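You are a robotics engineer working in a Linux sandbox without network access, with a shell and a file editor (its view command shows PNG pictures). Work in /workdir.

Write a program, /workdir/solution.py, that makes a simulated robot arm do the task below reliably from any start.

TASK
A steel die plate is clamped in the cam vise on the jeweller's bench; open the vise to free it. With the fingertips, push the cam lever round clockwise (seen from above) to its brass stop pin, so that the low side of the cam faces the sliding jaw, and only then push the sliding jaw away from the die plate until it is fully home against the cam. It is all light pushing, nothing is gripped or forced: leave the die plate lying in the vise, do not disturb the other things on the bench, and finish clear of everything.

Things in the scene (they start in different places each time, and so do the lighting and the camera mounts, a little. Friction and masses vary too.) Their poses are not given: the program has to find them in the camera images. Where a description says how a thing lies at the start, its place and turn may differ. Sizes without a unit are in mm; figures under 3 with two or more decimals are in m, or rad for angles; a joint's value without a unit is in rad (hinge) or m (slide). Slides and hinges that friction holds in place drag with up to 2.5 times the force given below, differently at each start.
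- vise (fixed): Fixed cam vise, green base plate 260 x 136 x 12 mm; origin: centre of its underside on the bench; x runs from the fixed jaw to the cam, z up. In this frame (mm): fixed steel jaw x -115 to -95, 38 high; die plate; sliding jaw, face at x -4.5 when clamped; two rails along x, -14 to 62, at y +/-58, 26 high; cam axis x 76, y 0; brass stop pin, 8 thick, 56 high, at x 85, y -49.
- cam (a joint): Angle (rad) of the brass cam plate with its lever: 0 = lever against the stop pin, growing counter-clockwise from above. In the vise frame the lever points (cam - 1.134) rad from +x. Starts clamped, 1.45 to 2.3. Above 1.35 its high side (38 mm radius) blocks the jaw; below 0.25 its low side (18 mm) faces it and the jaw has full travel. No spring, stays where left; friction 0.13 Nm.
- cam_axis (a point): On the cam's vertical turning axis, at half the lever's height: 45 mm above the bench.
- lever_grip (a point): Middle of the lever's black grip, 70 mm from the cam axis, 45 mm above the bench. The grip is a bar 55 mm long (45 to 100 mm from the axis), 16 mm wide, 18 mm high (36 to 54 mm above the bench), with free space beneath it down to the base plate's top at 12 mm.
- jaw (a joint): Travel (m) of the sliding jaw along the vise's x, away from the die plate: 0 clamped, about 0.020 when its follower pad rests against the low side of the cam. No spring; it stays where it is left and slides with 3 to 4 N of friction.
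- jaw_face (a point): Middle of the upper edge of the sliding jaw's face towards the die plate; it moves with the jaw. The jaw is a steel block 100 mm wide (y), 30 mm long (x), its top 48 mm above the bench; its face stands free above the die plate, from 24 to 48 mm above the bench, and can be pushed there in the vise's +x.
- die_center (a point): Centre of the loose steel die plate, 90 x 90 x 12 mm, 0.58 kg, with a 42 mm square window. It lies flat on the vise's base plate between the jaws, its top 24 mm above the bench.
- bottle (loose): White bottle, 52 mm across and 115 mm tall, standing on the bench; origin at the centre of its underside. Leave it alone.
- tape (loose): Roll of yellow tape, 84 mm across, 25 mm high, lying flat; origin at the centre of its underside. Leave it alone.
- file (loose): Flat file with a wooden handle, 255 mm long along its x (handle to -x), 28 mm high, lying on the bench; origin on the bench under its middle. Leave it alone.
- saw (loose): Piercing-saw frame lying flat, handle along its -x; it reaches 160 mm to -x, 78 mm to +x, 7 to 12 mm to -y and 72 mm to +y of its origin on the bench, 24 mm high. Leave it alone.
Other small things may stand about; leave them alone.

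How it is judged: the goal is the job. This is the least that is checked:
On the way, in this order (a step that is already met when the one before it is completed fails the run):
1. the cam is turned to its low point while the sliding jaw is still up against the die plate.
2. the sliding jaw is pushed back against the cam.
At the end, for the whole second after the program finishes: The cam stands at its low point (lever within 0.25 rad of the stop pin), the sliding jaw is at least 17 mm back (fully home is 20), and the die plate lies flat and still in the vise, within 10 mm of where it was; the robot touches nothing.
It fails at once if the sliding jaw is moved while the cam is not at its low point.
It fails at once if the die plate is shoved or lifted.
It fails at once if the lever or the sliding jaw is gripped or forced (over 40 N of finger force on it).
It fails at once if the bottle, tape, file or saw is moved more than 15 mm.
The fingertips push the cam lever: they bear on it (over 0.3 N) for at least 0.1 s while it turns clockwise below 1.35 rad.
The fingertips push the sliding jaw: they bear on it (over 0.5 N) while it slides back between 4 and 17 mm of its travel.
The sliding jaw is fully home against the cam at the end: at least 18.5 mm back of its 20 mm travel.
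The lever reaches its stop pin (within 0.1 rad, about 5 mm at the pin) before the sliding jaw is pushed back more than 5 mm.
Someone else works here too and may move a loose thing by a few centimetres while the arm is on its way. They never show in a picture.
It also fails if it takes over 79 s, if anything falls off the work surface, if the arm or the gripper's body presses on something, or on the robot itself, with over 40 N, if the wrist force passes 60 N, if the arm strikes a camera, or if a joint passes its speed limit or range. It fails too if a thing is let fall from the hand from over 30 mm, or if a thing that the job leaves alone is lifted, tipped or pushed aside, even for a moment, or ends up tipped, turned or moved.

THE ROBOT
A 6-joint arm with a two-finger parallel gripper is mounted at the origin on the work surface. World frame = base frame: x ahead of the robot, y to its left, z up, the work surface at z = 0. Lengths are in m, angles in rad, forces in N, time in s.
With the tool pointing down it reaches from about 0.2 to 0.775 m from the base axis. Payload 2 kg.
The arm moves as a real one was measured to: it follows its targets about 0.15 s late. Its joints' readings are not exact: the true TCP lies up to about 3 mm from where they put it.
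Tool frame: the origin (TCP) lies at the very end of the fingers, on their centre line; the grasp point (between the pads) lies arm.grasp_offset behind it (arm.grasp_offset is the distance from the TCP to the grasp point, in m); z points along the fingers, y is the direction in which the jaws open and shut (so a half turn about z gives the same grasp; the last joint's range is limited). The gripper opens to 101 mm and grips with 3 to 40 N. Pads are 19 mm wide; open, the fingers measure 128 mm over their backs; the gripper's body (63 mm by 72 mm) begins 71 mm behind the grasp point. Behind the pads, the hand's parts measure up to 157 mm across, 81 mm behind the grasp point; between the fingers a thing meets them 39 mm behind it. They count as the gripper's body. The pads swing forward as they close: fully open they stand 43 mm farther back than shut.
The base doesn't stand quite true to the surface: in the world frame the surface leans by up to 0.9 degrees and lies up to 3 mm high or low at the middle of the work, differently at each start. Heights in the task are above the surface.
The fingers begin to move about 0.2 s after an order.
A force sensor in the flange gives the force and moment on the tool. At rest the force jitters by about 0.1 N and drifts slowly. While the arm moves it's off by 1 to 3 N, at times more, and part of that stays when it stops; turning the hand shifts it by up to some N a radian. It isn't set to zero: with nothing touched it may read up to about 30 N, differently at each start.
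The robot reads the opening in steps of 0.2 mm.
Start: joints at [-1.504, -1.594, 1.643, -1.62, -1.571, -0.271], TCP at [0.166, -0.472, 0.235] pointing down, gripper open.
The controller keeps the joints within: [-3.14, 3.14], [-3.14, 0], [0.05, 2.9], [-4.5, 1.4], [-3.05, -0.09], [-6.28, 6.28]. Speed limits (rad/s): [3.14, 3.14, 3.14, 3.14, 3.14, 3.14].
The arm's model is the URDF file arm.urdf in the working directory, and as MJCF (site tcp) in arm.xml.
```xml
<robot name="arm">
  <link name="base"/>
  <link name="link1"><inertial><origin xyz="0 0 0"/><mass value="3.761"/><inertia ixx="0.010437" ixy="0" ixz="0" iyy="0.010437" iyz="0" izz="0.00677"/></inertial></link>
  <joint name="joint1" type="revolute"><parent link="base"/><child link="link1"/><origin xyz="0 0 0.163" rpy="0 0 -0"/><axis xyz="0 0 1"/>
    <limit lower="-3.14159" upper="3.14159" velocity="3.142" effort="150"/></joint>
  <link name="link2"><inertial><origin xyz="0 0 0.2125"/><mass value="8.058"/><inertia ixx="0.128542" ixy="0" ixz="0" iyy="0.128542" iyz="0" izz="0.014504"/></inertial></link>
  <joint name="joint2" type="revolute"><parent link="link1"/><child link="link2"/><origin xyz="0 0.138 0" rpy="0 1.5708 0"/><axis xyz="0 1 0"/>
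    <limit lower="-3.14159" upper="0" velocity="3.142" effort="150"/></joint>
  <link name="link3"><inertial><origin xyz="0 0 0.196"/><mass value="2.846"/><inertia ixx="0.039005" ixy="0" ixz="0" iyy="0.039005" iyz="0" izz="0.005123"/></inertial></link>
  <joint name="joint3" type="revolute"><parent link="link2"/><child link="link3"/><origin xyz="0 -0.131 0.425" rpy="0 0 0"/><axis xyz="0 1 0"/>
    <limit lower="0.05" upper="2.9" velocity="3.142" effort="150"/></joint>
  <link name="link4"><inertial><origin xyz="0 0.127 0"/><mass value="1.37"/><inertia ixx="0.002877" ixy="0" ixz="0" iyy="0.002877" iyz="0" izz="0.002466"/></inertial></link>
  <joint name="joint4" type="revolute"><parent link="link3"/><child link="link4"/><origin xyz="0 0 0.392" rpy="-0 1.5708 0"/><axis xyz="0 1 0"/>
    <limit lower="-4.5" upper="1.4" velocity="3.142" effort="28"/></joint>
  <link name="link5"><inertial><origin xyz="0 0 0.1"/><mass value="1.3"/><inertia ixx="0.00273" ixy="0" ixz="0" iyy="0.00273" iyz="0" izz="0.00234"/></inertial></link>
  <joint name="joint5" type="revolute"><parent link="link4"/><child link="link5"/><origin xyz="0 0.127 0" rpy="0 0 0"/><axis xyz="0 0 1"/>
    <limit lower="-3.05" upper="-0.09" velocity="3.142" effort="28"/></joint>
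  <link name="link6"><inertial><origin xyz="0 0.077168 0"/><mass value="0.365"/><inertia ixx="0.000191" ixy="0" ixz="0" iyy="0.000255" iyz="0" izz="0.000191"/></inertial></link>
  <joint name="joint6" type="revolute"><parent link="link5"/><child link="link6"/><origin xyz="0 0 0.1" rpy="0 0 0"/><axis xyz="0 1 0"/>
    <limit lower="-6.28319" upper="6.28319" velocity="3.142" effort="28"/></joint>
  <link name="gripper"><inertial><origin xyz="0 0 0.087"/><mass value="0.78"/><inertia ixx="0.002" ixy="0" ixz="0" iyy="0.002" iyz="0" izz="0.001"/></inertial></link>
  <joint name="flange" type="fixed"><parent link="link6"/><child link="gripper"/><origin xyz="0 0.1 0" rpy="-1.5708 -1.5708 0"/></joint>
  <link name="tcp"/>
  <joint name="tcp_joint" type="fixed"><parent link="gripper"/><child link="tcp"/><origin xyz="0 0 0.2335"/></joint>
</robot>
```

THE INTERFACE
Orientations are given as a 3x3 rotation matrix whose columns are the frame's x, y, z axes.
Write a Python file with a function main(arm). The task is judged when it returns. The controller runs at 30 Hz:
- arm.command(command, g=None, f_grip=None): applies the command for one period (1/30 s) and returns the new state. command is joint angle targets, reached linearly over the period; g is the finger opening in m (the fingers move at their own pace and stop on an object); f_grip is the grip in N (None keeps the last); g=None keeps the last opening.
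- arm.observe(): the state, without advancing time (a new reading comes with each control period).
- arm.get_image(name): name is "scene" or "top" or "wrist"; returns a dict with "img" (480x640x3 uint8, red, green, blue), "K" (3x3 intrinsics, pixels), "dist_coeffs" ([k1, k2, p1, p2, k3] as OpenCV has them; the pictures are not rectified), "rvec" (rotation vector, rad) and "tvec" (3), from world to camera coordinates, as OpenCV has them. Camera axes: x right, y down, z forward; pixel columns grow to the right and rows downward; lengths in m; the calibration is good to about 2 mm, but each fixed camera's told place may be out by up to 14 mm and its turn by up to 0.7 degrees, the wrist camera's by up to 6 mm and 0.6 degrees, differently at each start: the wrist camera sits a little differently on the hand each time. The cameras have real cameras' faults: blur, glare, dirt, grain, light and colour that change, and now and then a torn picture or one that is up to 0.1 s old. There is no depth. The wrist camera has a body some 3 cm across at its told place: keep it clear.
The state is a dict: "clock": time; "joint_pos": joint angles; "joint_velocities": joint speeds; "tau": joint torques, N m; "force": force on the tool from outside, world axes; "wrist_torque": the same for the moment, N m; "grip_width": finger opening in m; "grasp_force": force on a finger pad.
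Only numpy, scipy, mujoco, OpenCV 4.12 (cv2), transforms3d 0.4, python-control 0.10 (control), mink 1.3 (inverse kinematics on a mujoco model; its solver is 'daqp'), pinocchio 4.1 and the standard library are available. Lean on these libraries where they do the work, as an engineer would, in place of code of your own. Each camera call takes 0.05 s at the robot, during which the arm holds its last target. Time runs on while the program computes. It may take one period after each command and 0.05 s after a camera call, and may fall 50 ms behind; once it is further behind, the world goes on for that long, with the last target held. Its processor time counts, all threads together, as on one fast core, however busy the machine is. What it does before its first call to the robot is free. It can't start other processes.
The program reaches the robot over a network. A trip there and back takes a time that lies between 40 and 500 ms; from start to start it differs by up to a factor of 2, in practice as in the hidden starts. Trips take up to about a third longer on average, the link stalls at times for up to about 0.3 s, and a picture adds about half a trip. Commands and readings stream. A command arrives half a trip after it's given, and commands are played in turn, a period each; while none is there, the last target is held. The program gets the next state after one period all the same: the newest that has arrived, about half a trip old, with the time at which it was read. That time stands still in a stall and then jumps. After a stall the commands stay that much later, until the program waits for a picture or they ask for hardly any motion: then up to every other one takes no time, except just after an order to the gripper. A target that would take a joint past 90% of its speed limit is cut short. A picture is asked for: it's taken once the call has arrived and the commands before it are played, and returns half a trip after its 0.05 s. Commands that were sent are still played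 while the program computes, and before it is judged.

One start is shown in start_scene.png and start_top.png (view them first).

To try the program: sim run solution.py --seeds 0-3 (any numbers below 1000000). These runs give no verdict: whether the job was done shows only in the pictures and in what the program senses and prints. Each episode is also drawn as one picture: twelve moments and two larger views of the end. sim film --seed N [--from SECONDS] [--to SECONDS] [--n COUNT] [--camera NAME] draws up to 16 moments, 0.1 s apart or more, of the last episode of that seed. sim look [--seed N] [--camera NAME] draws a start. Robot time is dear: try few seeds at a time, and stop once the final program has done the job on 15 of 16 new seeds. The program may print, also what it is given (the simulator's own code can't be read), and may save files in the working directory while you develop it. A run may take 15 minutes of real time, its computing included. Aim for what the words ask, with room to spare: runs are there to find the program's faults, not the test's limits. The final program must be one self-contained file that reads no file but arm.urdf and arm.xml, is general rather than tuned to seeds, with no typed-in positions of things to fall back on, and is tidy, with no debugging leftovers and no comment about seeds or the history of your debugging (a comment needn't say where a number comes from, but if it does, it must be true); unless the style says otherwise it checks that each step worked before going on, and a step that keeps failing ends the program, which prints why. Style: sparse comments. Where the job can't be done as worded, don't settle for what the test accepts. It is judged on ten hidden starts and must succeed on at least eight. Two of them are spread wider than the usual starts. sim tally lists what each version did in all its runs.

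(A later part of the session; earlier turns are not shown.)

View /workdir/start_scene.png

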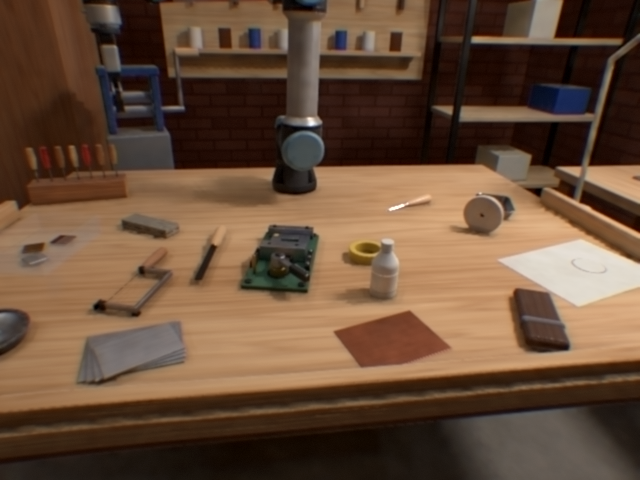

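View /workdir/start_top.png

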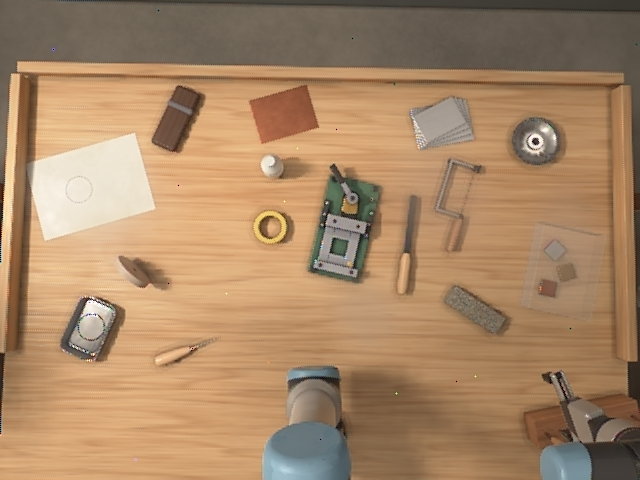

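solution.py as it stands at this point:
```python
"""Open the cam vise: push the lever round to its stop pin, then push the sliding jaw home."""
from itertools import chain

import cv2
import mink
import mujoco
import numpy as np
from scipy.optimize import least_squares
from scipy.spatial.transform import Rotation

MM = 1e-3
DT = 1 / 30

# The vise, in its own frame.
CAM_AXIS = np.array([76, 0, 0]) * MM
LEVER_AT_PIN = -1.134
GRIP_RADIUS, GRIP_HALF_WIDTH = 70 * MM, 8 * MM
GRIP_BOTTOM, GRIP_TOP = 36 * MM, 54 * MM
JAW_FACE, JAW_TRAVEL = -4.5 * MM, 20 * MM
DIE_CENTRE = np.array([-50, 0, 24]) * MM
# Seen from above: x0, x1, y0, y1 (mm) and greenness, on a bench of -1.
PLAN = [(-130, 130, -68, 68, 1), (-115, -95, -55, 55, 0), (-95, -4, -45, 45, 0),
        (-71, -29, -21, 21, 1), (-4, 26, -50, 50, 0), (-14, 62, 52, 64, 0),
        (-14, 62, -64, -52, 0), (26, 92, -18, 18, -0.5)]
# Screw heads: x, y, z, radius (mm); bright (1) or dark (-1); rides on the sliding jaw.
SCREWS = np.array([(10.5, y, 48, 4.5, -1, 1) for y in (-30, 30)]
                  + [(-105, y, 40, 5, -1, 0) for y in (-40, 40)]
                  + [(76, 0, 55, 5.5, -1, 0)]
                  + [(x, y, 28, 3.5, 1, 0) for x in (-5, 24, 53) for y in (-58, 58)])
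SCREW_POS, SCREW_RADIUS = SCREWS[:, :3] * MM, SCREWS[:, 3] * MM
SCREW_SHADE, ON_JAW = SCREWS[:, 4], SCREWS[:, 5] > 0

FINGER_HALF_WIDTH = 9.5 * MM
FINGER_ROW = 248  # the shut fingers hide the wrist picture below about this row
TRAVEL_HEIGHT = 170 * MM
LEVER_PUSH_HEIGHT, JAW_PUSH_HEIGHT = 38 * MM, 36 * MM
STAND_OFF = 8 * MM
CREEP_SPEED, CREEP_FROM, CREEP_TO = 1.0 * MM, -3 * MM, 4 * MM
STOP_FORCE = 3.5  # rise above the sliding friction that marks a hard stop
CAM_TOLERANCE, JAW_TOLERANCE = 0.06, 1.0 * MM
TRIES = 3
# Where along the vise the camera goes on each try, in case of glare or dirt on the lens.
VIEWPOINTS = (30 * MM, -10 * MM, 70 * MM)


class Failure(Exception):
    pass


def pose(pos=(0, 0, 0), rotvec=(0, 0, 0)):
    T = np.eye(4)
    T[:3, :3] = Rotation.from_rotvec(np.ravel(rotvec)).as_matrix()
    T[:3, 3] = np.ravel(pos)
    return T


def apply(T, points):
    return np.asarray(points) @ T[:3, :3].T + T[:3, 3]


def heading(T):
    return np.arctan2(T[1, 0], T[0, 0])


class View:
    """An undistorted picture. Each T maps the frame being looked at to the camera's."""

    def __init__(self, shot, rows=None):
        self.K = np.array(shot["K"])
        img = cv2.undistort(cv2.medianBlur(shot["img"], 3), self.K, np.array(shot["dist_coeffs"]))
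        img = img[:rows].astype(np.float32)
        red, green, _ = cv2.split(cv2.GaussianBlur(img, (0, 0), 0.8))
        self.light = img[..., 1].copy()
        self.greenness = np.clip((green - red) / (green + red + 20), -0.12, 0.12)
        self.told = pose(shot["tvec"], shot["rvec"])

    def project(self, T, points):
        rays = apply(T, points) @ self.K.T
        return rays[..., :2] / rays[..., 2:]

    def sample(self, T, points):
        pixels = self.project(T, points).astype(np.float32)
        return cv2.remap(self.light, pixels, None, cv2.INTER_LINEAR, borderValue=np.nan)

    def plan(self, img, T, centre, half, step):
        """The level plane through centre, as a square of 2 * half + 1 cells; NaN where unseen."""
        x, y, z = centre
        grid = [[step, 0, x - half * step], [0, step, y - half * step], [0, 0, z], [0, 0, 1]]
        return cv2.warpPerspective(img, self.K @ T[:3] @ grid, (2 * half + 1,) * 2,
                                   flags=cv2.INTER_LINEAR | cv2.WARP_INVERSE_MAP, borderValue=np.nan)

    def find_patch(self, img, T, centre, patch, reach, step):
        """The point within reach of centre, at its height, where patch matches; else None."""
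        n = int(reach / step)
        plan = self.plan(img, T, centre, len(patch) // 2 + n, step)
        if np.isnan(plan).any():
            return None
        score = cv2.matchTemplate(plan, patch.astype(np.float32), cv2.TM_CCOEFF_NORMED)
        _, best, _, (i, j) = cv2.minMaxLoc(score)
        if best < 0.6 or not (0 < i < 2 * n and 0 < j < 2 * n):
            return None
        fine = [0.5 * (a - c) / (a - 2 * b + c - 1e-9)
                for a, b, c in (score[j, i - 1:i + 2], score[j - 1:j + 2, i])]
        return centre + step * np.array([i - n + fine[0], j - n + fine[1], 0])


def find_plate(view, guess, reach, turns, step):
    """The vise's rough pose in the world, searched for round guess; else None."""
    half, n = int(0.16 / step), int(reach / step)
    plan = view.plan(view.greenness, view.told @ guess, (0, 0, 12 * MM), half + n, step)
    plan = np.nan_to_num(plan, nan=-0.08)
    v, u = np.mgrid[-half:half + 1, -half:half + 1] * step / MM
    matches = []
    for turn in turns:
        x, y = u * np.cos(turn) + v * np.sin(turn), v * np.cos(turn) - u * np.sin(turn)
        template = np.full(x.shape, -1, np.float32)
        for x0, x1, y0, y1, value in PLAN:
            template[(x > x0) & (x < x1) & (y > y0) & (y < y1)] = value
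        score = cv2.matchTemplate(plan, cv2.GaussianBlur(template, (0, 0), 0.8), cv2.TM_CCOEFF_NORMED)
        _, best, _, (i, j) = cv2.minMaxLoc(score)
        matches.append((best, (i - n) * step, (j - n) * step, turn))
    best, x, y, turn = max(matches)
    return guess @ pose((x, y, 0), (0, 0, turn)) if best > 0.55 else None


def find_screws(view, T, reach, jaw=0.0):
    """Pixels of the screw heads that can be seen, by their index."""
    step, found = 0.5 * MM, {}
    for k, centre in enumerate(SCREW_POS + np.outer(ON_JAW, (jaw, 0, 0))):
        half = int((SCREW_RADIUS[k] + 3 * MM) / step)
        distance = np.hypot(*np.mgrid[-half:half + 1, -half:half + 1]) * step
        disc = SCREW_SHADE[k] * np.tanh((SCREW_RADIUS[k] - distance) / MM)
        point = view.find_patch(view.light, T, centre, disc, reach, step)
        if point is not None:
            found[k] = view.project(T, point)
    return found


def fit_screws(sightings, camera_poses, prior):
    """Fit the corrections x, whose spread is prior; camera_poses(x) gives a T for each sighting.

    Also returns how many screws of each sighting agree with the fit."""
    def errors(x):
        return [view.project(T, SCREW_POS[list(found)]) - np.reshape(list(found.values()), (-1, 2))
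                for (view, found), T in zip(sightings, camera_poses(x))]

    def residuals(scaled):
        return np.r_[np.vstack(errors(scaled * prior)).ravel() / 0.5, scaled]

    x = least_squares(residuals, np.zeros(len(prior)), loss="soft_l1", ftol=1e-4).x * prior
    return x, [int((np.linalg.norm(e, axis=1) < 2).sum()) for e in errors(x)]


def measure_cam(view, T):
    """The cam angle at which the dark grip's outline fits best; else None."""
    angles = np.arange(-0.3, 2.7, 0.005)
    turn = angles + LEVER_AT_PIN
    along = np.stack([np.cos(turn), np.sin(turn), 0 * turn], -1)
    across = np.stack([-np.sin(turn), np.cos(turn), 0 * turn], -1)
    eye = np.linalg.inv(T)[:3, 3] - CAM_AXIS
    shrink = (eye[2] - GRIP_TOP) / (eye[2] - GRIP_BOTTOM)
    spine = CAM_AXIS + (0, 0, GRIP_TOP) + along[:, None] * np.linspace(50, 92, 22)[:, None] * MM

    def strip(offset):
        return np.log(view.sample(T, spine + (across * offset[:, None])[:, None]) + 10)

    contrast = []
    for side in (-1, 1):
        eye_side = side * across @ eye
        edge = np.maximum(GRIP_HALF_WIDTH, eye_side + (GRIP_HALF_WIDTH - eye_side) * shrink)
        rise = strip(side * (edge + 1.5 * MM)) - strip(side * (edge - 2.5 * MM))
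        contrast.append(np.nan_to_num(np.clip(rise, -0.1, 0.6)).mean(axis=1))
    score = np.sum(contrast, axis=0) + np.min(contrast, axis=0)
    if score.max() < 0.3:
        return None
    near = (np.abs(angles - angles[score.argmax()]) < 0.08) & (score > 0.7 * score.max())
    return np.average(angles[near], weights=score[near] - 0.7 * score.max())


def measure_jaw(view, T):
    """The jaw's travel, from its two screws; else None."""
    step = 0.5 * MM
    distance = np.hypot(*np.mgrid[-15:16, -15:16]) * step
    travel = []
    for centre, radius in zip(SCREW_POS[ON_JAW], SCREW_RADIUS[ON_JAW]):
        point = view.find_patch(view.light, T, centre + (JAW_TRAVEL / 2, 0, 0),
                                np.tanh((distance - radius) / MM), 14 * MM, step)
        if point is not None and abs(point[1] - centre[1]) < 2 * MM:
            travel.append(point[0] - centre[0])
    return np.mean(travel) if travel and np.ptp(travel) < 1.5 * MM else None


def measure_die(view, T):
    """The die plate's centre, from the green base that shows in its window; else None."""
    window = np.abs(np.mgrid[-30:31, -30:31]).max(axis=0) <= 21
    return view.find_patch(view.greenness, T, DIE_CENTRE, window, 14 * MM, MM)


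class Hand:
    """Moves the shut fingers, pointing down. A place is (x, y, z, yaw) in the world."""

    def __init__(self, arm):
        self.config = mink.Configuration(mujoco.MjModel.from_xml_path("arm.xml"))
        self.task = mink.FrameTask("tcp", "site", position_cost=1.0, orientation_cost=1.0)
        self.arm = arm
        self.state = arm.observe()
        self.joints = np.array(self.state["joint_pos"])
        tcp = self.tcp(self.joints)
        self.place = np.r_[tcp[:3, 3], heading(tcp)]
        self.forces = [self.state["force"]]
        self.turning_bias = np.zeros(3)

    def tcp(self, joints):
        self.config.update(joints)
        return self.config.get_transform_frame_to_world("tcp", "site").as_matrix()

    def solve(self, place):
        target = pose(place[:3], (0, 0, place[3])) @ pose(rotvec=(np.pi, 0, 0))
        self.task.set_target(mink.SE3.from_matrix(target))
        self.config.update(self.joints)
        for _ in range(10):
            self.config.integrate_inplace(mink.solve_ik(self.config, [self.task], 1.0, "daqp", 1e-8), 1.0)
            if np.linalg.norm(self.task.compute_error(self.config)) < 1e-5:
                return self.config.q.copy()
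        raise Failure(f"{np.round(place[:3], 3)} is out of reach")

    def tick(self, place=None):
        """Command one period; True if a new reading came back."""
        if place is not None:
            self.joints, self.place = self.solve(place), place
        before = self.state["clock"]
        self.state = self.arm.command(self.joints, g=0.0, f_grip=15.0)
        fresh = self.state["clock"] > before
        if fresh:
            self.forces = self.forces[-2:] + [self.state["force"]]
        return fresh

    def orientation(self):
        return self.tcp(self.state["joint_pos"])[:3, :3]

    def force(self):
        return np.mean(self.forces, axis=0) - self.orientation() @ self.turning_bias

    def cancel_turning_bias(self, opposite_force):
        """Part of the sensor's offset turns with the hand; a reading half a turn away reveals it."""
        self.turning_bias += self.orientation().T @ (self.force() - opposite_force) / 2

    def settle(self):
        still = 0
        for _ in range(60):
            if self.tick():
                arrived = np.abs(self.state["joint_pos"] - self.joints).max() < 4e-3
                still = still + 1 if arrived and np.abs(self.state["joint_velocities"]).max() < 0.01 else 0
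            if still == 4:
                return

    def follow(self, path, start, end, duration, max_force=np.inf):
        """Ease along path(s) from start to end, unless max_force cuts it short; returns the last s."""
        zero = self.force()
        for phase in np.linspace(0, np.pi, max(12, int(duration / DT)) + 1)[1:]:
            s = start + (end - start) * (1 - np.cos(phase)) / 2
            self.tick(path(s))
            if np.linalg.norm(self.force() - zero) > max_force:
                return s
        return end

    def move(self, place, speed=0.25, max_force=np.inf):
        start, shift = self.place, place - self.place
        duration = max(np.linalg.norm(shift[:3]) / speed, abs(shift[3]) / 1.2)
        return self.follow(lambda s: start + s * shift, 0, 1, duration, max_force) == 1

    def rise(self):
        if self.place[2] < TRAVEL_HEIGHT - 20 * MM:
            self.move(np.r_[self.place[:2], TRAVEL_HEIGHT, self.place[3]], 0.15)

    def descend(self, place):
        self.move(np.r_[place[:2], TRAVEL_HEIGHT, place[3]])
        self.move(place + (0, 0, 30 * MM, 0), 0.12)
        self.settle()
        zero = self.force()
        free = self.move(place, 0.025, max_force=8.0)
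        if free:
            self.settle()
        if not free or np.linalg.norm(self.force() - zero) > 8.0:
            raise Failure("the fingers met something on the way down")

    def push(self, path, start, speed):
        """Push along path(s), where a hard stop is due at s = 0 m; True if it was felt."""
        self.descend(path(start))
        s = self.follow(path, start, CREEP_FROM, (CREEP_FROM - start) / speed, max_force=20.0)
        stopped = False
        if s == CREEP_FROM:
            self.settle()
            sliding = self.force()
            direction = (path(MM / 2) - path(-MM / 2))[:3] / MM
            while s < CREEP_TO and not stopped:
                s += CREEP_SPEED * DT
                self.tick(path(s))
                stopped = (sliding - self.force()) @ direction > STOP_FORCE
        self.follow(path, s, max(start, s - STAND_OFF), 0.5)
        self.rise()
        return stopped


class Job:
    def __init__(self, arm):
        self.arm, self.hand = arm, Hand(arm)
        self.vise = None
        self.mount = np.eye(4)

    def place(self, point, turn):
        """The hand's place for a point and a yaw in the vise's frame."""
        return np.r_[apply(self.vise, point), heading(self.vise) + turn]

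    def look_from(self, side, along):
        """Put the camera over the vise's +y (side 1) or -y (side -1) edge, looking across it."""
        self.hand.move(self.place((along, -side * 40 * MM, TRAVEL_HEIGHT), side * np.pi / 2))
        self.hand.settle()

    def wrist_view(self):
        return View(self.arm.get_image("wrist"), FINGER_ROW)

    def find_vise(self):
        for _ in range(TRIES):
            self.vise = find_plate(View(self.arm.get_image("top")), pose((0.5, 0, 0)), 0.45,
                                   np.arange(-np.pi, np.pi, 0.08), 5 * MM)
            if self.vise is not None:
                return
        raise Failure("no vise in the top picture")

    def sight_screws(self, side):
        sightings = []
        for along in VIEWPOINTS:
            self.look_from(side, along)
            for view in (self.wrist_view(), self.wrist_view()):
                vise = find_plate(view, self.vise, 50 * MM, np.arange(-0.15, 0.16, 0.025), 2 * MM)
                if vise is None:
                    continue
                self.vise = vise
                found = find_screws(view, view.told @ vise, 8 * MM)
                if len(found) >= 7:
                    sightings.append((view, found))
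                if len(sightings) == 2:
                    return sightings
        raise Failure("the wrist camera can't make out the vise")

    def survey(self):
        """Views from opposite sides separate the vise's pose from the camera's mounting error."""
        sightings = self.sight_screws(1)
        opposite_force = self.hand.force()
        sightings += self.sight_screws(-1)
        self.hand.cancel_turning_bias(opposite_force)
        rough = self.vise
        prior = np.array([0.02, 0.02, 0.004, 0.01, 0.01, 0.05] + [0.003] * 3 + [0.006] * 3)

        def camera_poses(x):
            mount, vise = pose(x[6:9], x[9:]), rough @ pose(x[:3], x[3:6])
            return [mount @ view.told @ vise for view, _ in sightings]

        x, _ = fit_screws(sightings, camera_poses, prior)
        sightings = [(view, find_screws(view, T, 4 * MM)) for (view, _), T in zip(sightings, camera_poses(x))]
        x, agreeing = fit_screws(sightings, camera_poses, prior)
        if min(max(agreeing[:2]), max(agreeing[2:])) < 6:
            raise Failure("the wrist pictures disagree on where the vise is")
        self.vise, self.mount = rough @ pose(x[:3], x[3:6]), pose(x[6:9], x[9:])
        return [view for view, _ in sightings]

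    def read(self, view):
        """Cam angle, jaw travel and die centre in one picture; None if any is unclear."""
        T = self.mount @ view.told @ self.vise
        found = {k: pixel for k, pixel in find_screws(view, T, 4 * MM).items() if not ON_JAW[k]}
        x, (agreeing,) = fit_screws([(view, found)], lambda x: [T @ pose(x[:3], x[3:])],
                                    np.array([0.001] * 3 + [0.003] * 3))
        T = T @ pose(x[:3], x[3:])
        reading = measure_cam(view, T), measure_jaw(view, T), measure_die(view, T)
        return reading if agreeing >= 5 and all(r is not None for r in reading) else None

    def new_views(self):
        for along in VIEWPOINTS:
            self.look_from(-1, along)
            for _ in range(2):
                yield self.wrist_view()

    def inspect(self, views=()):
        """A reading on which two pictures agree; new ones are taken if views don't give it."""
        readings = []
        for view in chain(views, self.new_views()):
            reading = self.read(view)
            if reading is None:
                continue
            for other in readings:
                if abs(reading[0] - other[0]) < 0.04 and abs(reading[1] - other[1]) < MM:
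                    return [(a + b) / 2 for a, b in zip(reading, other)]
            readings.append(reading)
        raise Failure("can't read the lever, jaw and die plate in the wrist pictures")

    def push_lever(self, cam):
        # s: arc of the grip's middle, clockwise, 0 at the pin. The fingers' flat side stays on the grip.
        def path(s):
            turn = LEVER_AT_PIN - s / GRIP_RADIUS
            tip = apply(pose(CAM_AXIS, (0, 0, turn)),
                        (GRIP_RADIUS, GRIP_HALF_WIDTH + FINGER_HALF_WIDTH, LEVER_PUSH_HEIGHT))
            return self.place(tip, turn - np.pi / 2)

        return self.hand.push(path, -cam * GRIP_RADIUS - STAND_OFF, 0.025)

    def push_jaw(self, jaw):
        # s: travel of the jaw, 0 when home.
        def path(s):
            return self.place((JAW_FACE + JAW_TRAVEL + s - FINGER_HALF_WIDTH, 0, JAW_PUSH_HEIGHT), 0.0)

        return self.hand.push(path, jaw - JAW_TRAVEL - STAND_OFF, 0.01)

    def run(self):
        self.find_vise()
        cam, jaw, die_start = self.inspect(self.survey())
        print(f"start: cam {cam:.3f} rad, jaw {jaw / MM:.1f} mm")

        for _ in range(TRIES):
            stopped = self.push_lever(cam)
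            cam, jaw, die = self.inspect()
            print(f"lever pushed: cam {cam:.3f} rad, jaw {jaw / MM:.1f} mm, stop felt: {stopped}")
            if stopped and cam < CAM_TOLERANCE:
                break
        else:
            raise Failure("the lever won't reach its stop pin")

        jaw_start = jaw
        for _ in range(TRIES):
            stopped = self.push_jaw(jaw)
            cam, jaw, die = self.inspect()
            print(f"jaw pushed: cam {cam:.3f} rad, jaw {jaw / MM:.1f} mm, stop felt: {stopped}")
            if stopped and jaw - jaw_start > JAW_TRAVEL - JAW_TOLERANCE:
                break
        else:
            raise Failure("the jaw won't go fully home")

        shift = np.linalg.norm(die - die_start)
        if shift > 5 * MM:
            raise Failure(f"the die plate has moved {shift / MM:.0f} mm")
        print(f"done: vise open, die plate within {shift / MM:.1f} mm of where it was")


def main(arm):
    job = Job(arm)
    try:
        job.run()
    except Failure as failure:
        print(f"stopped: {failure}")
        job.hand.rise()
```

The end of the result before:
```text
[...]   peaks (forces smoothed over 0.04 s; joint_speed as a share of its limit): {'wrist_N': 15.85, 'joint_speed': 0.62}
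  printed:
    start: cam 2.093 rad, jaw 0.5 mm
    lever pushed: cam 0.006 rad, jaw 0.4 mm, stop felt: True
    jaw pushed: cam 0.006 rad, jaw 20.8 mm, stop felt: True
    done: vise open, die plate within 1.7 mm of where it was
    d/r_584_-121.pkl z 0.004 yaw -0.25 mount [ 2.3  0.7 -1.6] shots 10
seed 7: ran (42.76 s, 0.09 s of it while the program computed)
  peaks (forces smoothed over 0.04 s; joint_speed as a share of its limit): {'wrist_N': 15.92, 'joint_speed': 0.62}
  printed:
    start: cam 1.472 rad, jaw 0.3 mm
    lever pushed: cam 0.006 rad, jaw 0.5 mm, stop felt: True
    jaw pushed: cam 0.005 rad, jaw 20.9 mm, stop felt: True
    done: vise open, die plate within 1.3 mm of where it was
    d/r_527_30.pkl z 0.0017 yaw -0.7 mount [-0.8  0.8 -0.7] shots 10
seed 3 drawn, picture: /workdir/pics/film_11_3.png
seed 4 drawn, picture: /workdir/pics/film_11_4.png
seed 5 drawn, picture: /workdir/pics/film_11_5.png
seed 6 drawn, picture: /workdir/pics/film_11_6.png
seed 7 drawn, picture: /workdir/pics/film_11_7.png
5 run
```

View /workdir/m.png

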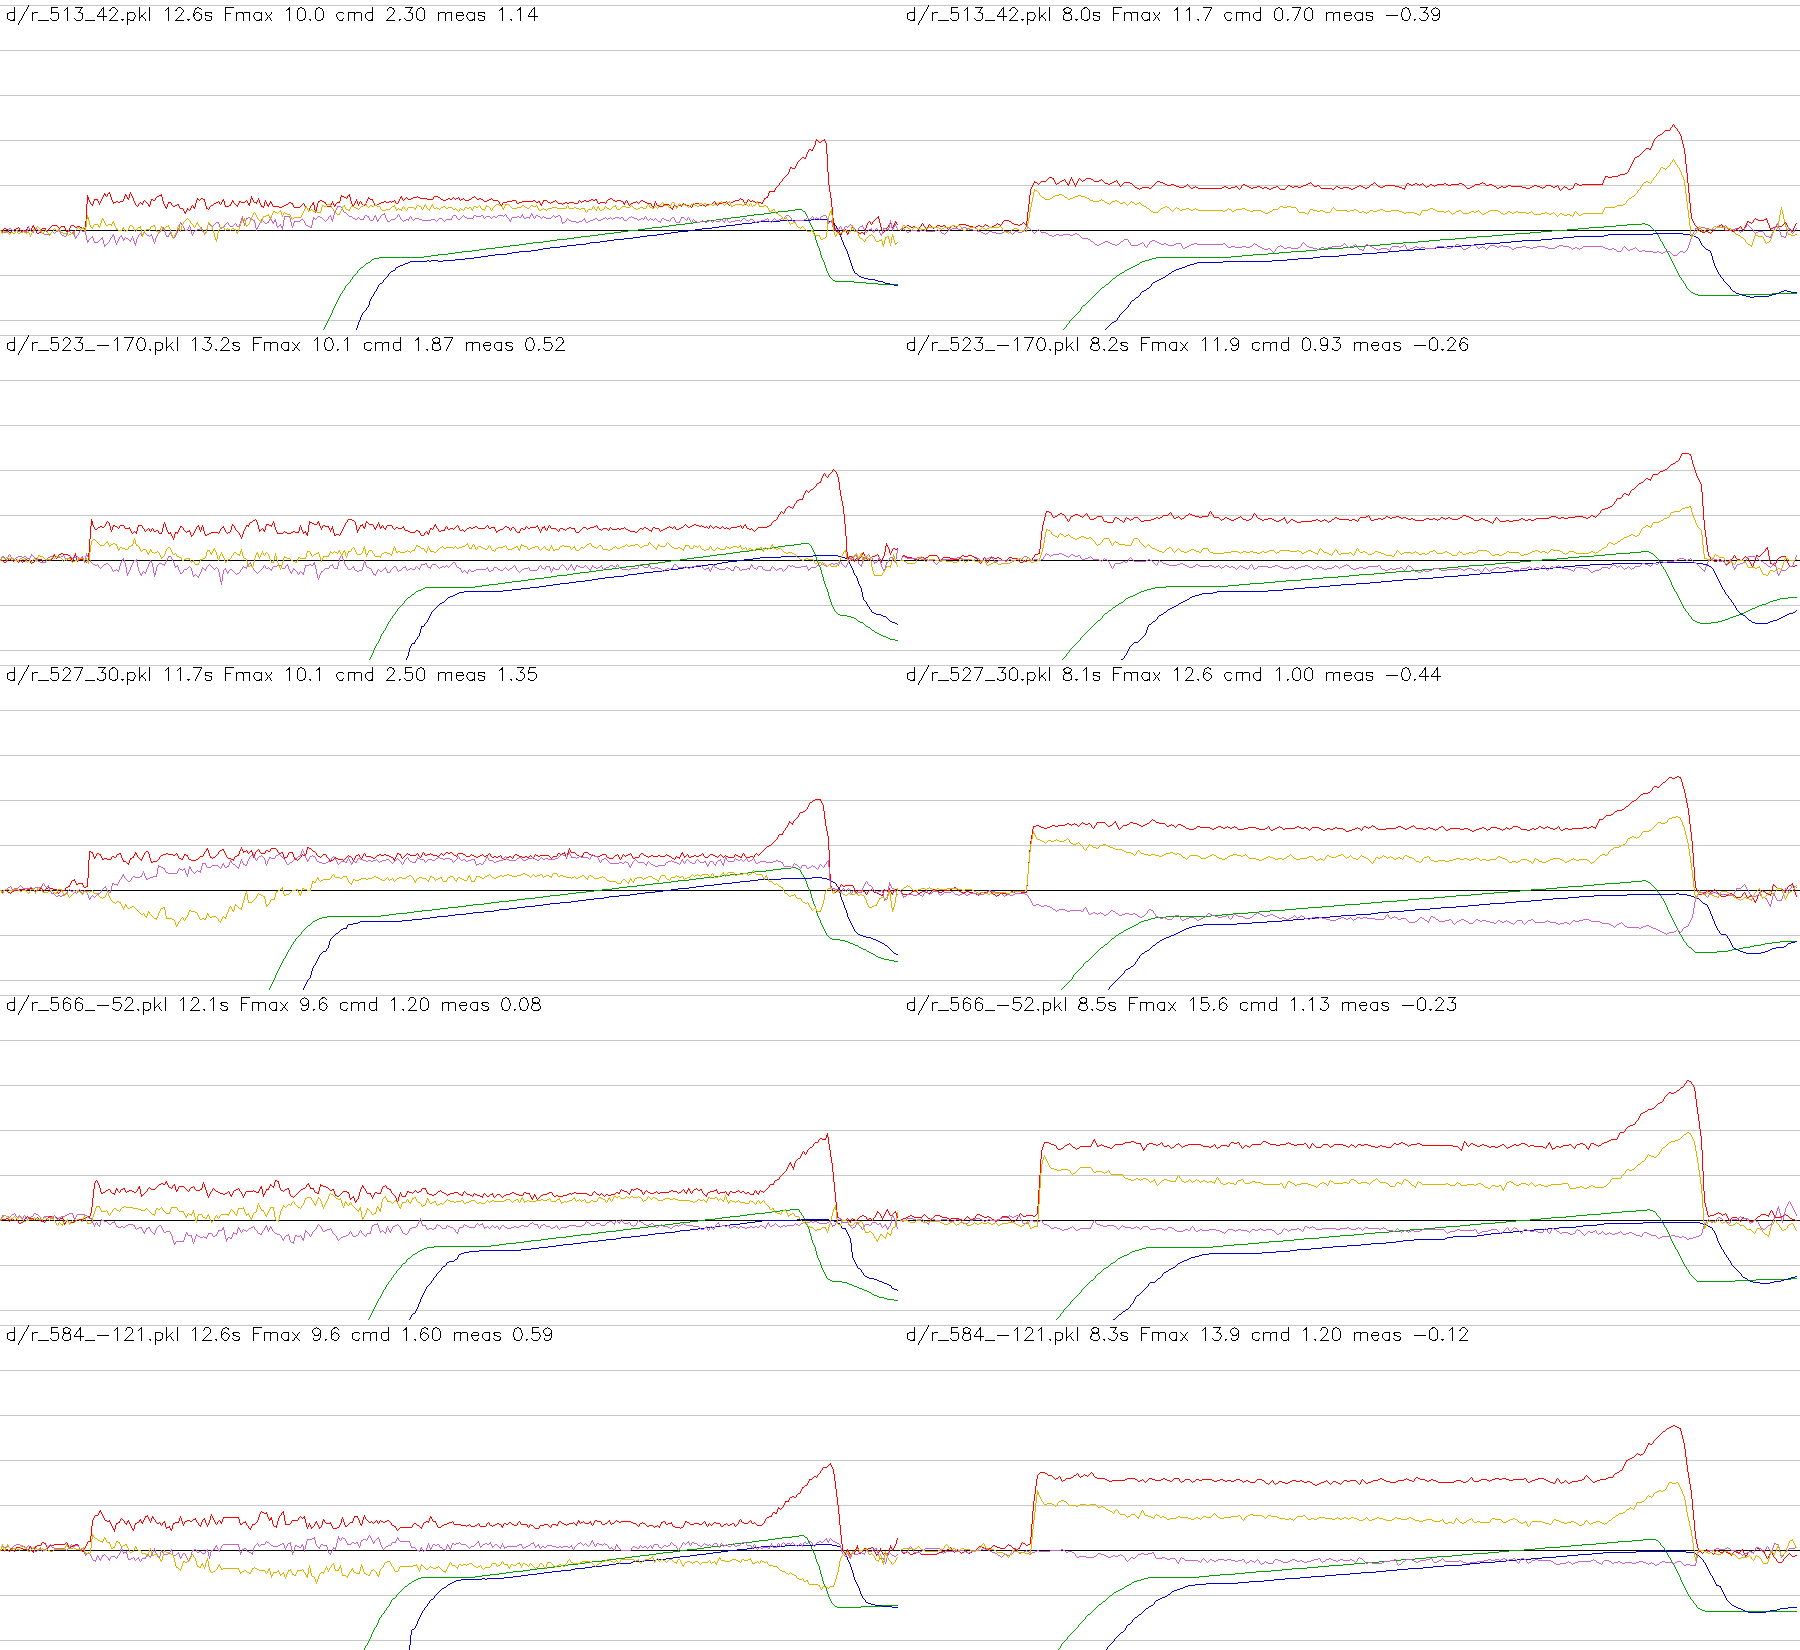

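```bash
cd /workdir; sed -i 's/-3 \* MM, 4 \* MM/-3 * MM, 6 * MM/; s/^DIE_CENTRE = np.array(\[-50, 0, 24\])/DIE_CENTRE = np.array([-50, 0, 18])/' solution.py
cat > off.py <<'E'
import pickle,glob,numpy as np,cv2
from solution import *
np.set_printoptions(precision=1,suppress=True,linewidth=150)
rng=np.random.default_rng(0)
def spoil(s):
    im=s['img'].astype(np.float32)*rng.uniform(.5,1.5)*rng.uniform(.88,1.12,3)
    im=cv2.GaussianBlur(im,(0,0),rng.uniform(.3,1.6))
    y,x=np.mgrid[:480,:640]
    for k in range(2):
        a=np.exp(-((x-rng.uniform(200,480))**2+(y-rng.uniform(40,260))**2)/2/rng.uniform(10,60)**2)[...,None]*rng.uniform(.2,.6)
        im=im*(1-a)+a*(255 if k else 60)
    return dict(s,img=np.clip(im+rng.normal(0,rng.uniform(2,9),im.shape),0,255).astype(np.uint8))
class H:
    def __getattr__(s,n): return lambda *a,**k:0
class A:
    def __init__(s,shots,f): s.shots,s.f,s.i,s.n=shots,f,0,0
    def get_image(s,n): s.n+=1; return s.f(s.shots[0] if n=='top' else s.shots[s.i+s.n%2])
ims=[]
for f in sorted(glob.glob('d/r_*')):
    o=pickle.load(open(f,'rb')); shots=[s[2] for s in o['shots']]
    j=Job.__new__(Job); j.vise,j.mount=o['vise'],o['mount']
    R=[j.read(View(s,FINGER_ROW)) for s in shots[1:9]]
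    print(f,[ (round(r[0],3),r[2][:2]*1e3) if r else None for r in R[::2]],[len(find_screws(v,j.mount@v.told@j.vise,.004)) for v in [View(s,FINGER_ROW) for s in shots[1:9]]])
    ims.append(np.hstack([shots[0]['img'][60:380,120:520],shots[-1]['img'][60:380,120:520],shots[1]['img'][:320],shots[7]['img'][:320]]))
    errs=[];n=[]
    for t in range(12):
        j=Job.__new__(Job); j.arm=a=A(shots,spoil); j.hand=H(); j.mount=np.eye(4); ph=[0]
        j.look_from=lambda side,al:setattr(a,'i',1 if side>0 else 3+ph[0])
        try:
            j.find_vise(); c0=j.inspect(j.survey()); ph[0]=2; c1=j.inspect(); ph[0]=4; c2=j.inspect()
            errs.append([np.linalg.norm((apply(j.vise,CAM_AXIS)-apply(o['vise'],CAM_AXIS))[:2])*1e3,(j.vise[2,3]-o['vise'][2,3])*1e3,(c0[0]-R[0][0])*70,c1[0]*70,(c2[1]-c1[1])*1e3-20,np.linalg.norm(c2[2]-c0[2])*1e3]);n.append(a.n)
        except Failure as e: print('   ',e,a.n)
    print('   max err',np.abs(errs).max(0),n)
cv2.imwrite('m.png',np.vstack(ims)[...,::-1])
E
python3 off.py
```

View /workdir/m.png

```text
d/r_513_42.pkl [(np.float64(1.874), array([-51.5,  -1.2])), (np.float64(1.862), array([-51.6,  -1.7])), (np.float64(0.004), array([-51.7,  -1.5])), (np.float64(0.002), array([-51.8,  -1.6]))] [10, 10, 9, 9, 9, 9, 8, 8]
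   max err [0.2 0.4 0.3 0.5 0.6 2. ] [9, 9, 9, 9, 9, 9, 9, 10, 9, 9, 9, 9]
d/r_523_-170.pkl [(np.float64(2.204), array([-52. ,  -0.8])), (np.float64(2.204), array([-51.8,  -0.9])), (np.float64(-0.003), array([-51.7,  -0.7])), (np.float64(-0.003), array([-51.7,  -0.8]))] [9, 9, 9, 9, 9, 9, 8, 8]
   max err [0.3 0.4 0.7 0.3 0.7 1.4] [9, 10, 9, 10, 9, 9, 9, 9, 9, 9, 9, 9]
d/r_527_30.pkl [(np.float64(1.474), array([-51.7,   6.1])), (np.float64(1.476), array([-52.2,   6.4])), (np.float64(0.006), array([-52.1,   6.6])), (np.float64(0.005), array([-52. ,   6.6]))] [10, 9, 9, 9, 9, 9, 8, 8]
   max err [0.2 0.2 0.6 0.8 0.7 3.2] [9, 9, 10, 9, 10, 9, 10, 9, 9, 10, 10, 9]
d/r_566_-52.pkl [(np.float64(2.028), array([-51.5,  -2.1])), (np.float64(2.032), array([-51.7,  -1.9])), (np.float64(-0.003), array([-51.5,  -1.6])), (np.float64(-0.003), array([-51.5,  -1.7]))] [9, 9, 9, 9, 9, 9, 7, 7]
   max err [0.2 0.4 0.5 0.6 0.5 0.8] [10, 9, 9, 9, 9, 9, 9, 9, 9, 9, 11, 9]
d/r_584_-121.pkl [(np.float64(2.094), array([-51.5,   2.3])), (np.float64(2.088), array([-52.1,   2.6])), (np.float64(0.005), array([-52. ,   2.3])), (np.float64(0.006), array([-51.9,   2.2]))] [10, 10, 9, 9, 9, 9, 8, 8]
   max err [0.2 0.2 0.2 0.7 0.9 1.1] [9, 9, 9, 9, 9, 9, 10, 9, 9, 9, 9, 9]
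```

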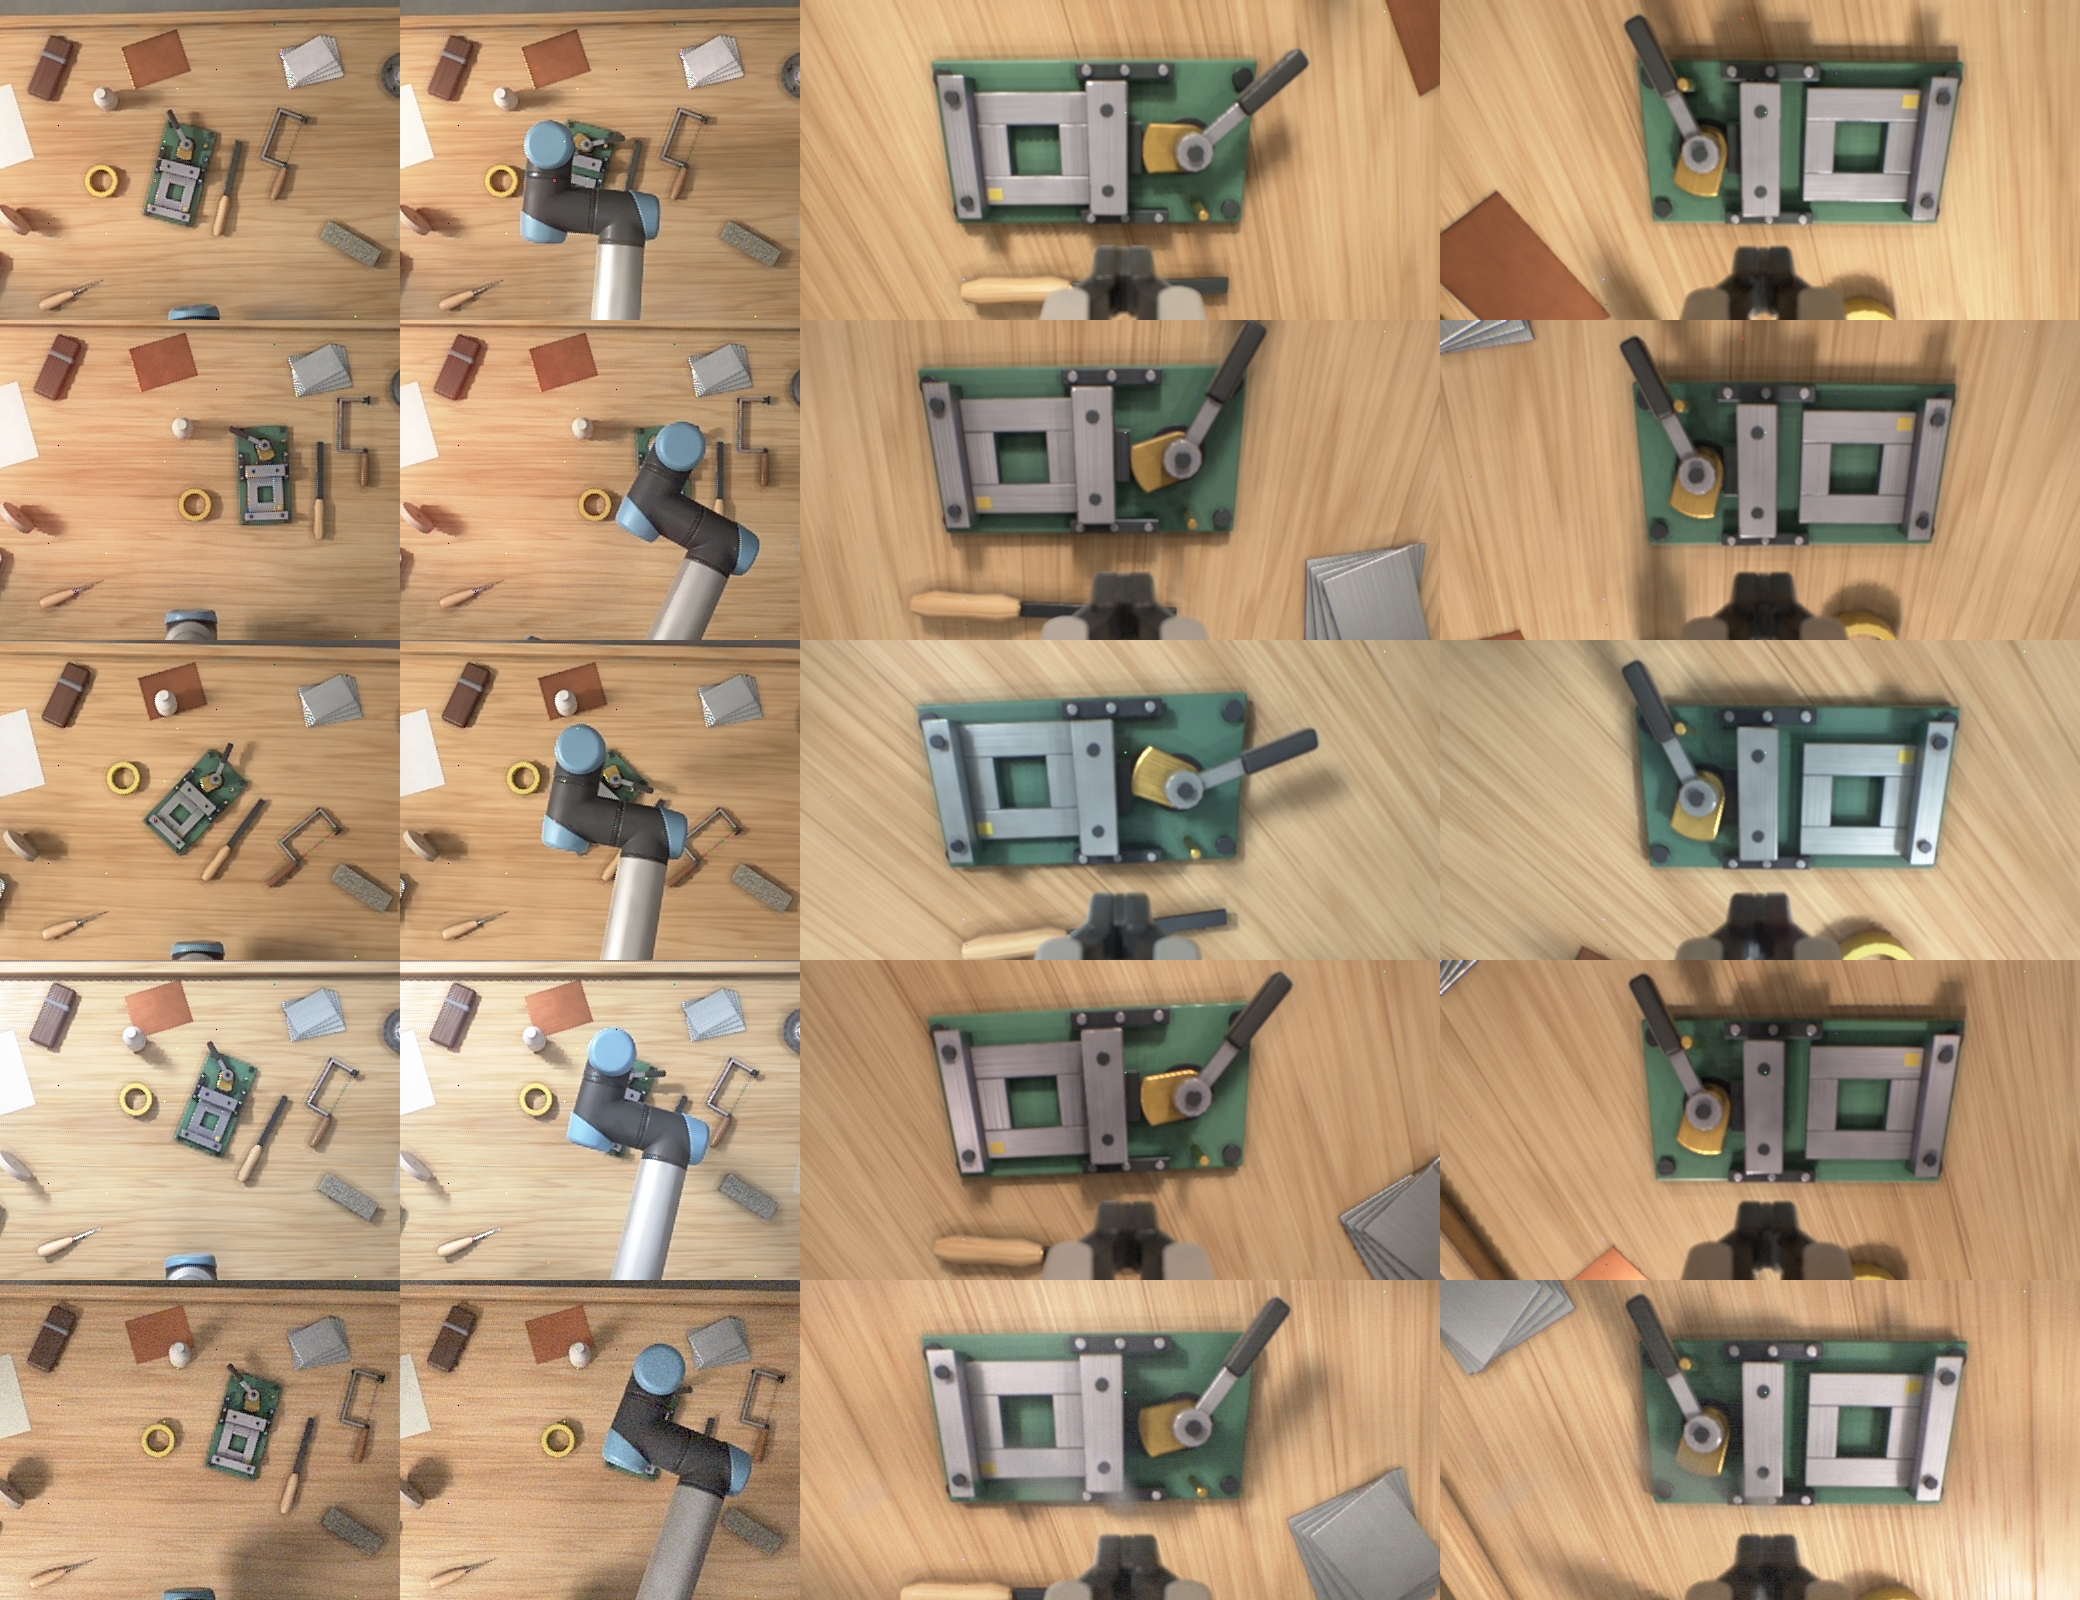

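```bash
cd /workdir; python3 - <<'E'
s=open('solution.py').read()
def rep(a,b):
    global s
    assert s.count(a)==1,a
    s=s.replace(a,b)
def between(a,b,new):
    global s
    i=s.index(a); j=s.index(b,i); s=s[:i]+new+s[j:]
rep("reach, jaw=0.0):","reach):")
rep("enumerate(SCREW_POS + np.outer(ON_JAW, (jaw, 0, 0)))","enumerate(SCREW_POS)")
rep("DIE_CENTRE, window, 14 * MM","DIE_CENTRE, window, 18 * MM")
between("def find_screws(","def fit_screws",'''def find_screw(view, T, k, reach, shift=0.0):
    """Screw head k in the vise's frame, searched for shift along x from its usual place."""
    step = 0.5 * MM
    half = int((SCREW_RADIUS[k] + 3 * MM) / step)
    distance = np.hypot(*np.mgrid[-half:half + 1, -half:half + 1]) * step
    disc = SCREW_SHADE[k] * np.tanh((SCREW_RADIUS[k] - distance) / MM)
    return view.find_patch(view.light, T, SCREW_POS[k] + (shift, 0, 0), disc, reach, step)


def find_screws(view, T, reach):
    """Pixels of the screw heads that can be seen, by their index."""
    points = [find_screw(view, T, k, reach) for k in range(len(SCREWS))]
    return {k: view.project(T, point) for k, point in enumerate(points) if point is not None}


''')
between("    step = 0.5 * MM\n    distance = np.hypot(*np.mgrid[-15","    return np.mean(travel)",'''    travel = []
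    for k in np.flatnonzero(ON_JAW):
        point = find_screw(view, T, k, 14 * MM, JAW_TRAVEL / 2)
        if point is not None and abs(point[1] - SCREW_POS[k, 1]) < 2 * MM:
            travel.append(point[0] - SCREW_POS[k, 0])
''')
between("    def descend(self","    def push(self",'''    def descend(self, place):
        """Come down on place from above; False if something is in the way."""
        self.move(np.r_[place[:2], TRAVEL_HEIGHT, place[3]])
        self.move(place + (0, 0, 30 * MM, 0), 0.12)
        self.settle()
        zero = self.force()
        if not self.move(place, 0.025, BUMP_FORCE):
            return False
        self.settle()
        return np.linalg.norm(self.force() - zero) < BUMP_FORCE

''')
rep('''        self.descend(path(start))
        s = self.follow(path, start, CREEP_FROM, (CREEP_FROM - start) / speed, max_force=20.0)
''','''        if not self.descend(path(start)):
            print("the fingers met something on the way down")
            self.rise()
            return False
        s = self.follow(path, start, CREEP_FROM, (CREEP_FROM - start) / speed, JAM_FORCE)
''')
rep("CAM_TOLERANCE, JAW","BUMP_FORCE, JAM_FORCE = 8.0, 20.0\nCAM_TOLERANCE, JAW")
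rep('''    def survey(self):
        """Views from opposite sides separate the vise's pose from the camera's mounting error."""
        sightings = self.sight_screws(1)
        opposite_force = self.hand.force()
        sightings += self.sight_screws(-1)
        self.hand.cancel_turning_bias(opposite_force)
''','''    def fit_vise(self, sightings):
        """Fit the vise's pose and the camera's mounting error; False if a side's views disagree."""
''')
between("        if min(max(agreeing[:2])","    def read(self",'''        if min(max(agreeing[::2]), max(agreeing[1::2])) < 6:
            return False
        self.vise, self.mount = rough @ pose(x[:3], x[3:6]), pose(x[6:9], x[9:])
        return True

    def survey(self):
        """Views from opposite sides separate the vise's pose from the camera's mounting error."""
        for _ in range(TRIES):
            left = self.sight_screws(1)
            opposite_force = self.hand.force()
            right = self.sight_screws(-1)
            self.hand.cancel_turning_bias(opposite_force)
            sightings = [left[0], right[0], left[1], right[1]]
            if self.fit_vise(sightings):
                return [view for view, _ in sightings]
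        raise Failure("the wrist pictures disagree on where the vise is")

''')
rep('''        shift = np.linalg.norm(die - die_start)
''','''        if cam > CAM_TOLERANCE:
            raise Failure("the lever has left its stop pin")
        shift = np.linalg.norm(die - die_start)
''')
open('solution.py','w').write(s)
E
python3 off.py | grep -v pkl; python3 - <<'E'
import pickle,glob,numpy as np
from solution import *
o=pickle.load(open(glob.glob('d/r_*')[0],'rb'));j=Job.__new__(Job);j.vise,j.mount=o['vise'],o['mount']
s=o['shots'][3][2];v=View(dict(s,img=s['img']*0),248);print(j.read(v),find_plate(v,j.vise,.05,[0],.002))
E
sim run solution.py --seeds 100-107
```

```text
   max err [0.2 0.4 0.5 0.5 0.6 1.9] [9, 9, 9, 9, 9, 9, 9, 10, 9, 9, 9, 9]
   max err [0.3 0.4 0.4 0.3 0.7 1.4] [9, 10, 9, 10, 9, 9, 9, 9, 9, 9, 9, 9]
   max err [0.2 0.2 0.2 0.8 0.7 3.2] [9, 9, 10, 9, 10, 9, 10, 9, 9, 10, 10, 9]
   max err [0.2 0.4 0.3 0.6 0.5 0.8] [10, 9, 9, 9, 9, 9, 9, 9, 9, 9, 11, 9]
   max err [0.2 0.2 0.3 0.7 0.9 1.6] [9, 9, 9, 9, 9, 9, 10, 9, 9, 9, 9, 9]
None None
seed 100: ran (42.8 s, 0.07 s of it while the program computed)
  peaks (forces smoothed over 0.04 s; joint_speed as a share of its limit): {'wrist_N': 17.31, 'joint_speed': 0.63}
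  printed:
    start: cam 2.177 rad, jaw 0.4 mm
    lever pushed: cam 0.005 rad, jaw 0.5 mm, stop felt: True
    jaw pushed: cam 0.006 rad, jaw 21.0 mm, stop felt: True
    done: vise open, die plate within 0.2 mm of where it was
seed 101: ran (45.64 s, 0.07 s of it while the program computed)
  peaks (forces smoothed over 0.04 s; joint_speed as a share of its limit): {'wrist_N': 14.02, 'joint_speed': 0.63}
  printed:
    start: cam 2.169 rad, jaw 0.1 mm
    lever pushed: cam 0.004 rad, jaw 0.2 mm, stop felt: True
    jaw pushed: cam 0.003 rad, jaw 20.5 mm, stop felt: True
    done: vise open, die plate within 0.1 mm of where it was
seed 102: ran (43.34 s, 0.07 s of it while the program computed)
  peaks (forces smoothed over 0.04 s; joint_speed as a share of its limit): {'wrist_N': 13.89, 'joint_speed': 0.64}
  printed:
    start: cam 2.088 rad, jaw 0.2 mm
    lever pushed: cam -0.002 rad, jaw 0.1 mm, stop felt: True
    jaw pushed: cam -0.002 rad, jaw 20.6 mm, stop felt: True
    done: vise open, die plate within 0.2 mm of where it was
seed 103: ran (43.29 s, 0.07 s of it while the program computed)
  peaks (forces smoothed over 0.04 s; joint_speed as a share of its limit): {'wrist_N': 16.17, 'joint_speed': 0.64}
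  printed:
    start: cam 1.629 rad, jaw 0.1 mm
    lever pushed: cam -0.001 rad, jaw 0.2 mm, stop felt: True
    jaw pushed: cam -0.000 rad, jaw 20.5 mm, stop felt: True
    done: vise open, die plate within 0.8 mm of where it was
seed 104: ran (47.23 s, 0.07 s of it while the program computed)
  peaks (forces smoothed over 0.04 s; joint_speed as a share of its limit): {'wrist_N': 14.11, 'joint_speed': 0.62}
  printed:
    start: cam 2.277 rad, jaw 0.3 mm
    lever pushed: cam -0.004 rad, jaw 0.4 mm, stop felt: True
    jaw pushed: cam -0.005 rad, jaw 20.7 mm, stop felt: True
    done: vise open, die plate within 0.3 mm of where it was
seed 105: ran (44.73 s, 0.07 s of it while the program computed)
  peaks (forces smoothed over 0.04 s; joint_speed as a share of its limit): {'wrist_N': 18.81, 'joint_speed': 0.62}
  printed:
    start: cam 1.746 rad, jaw 0.2 mm
    lever pushed: cam 0.004 rad, jaw 0.3 mm, stop felt: True
    jaw pushed: cam 0.004 rad, jaw 20.6 mm, stop felt: True
    done: vise open, die plate within 0.4 mm of where it was
seed 106: ran (41.49 s, 0.08 s of it while the program computed)
  peaks (forces smoothed over 0.04 s; joint_speed as a share of its limit): {'wrist_N': 11.83, 'joint_speed': 0.63}
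  printed:
    start: cam 1.527 rad, jaw 0.2 mm
    lever pushed: cam 0.001 rad, jaw 0.2 mm, stop felt: True
    jaw pushed: cam 0.001 rad, jaw 20.5 mm, stop felt: True
    done: vise open, die plate within 0.1 mm of where it was
seed 107: ran (44.83 s, 0.07 s of it while the program computed)
  peaks (forces smoothed over 0.04 s; joint_speed as a share of its limit): {'wrist_N': 17.08, 'joint_speed': 0.64}
  printed:
    start: cam 2.063 rad, jaw 0.3 mm
    lever pushed: cam 0.009 rad, jaw 0.3 mm, stop felt: True
    jaw pushed: cam 0.008 rad, jaw 20.7 mm, stop felt: True
    done: vise open, die plate within 0.2 mm of where it was
seed 100 drawn, picture: /workdir/pics/film_19_100.png
seed 101 drawn, picture: /workdir/pics/film_19_101.png
seed 102 drawn, picture: /workdir/pics/film_19_102.png
seed 103 drawn, picture: /workdir/pics/film_19_103.png
seed 104 drawn, picture: /workdir/pics/film_19_104.png
seed 105 drawn, picture: /workdir/pics/film_19_105.png
seed 106 drawn, picture: /workdir/pics/film_19_106.png
seed 107 drawn, picture: /workdir/pics/film_19_107.png
8 run
```

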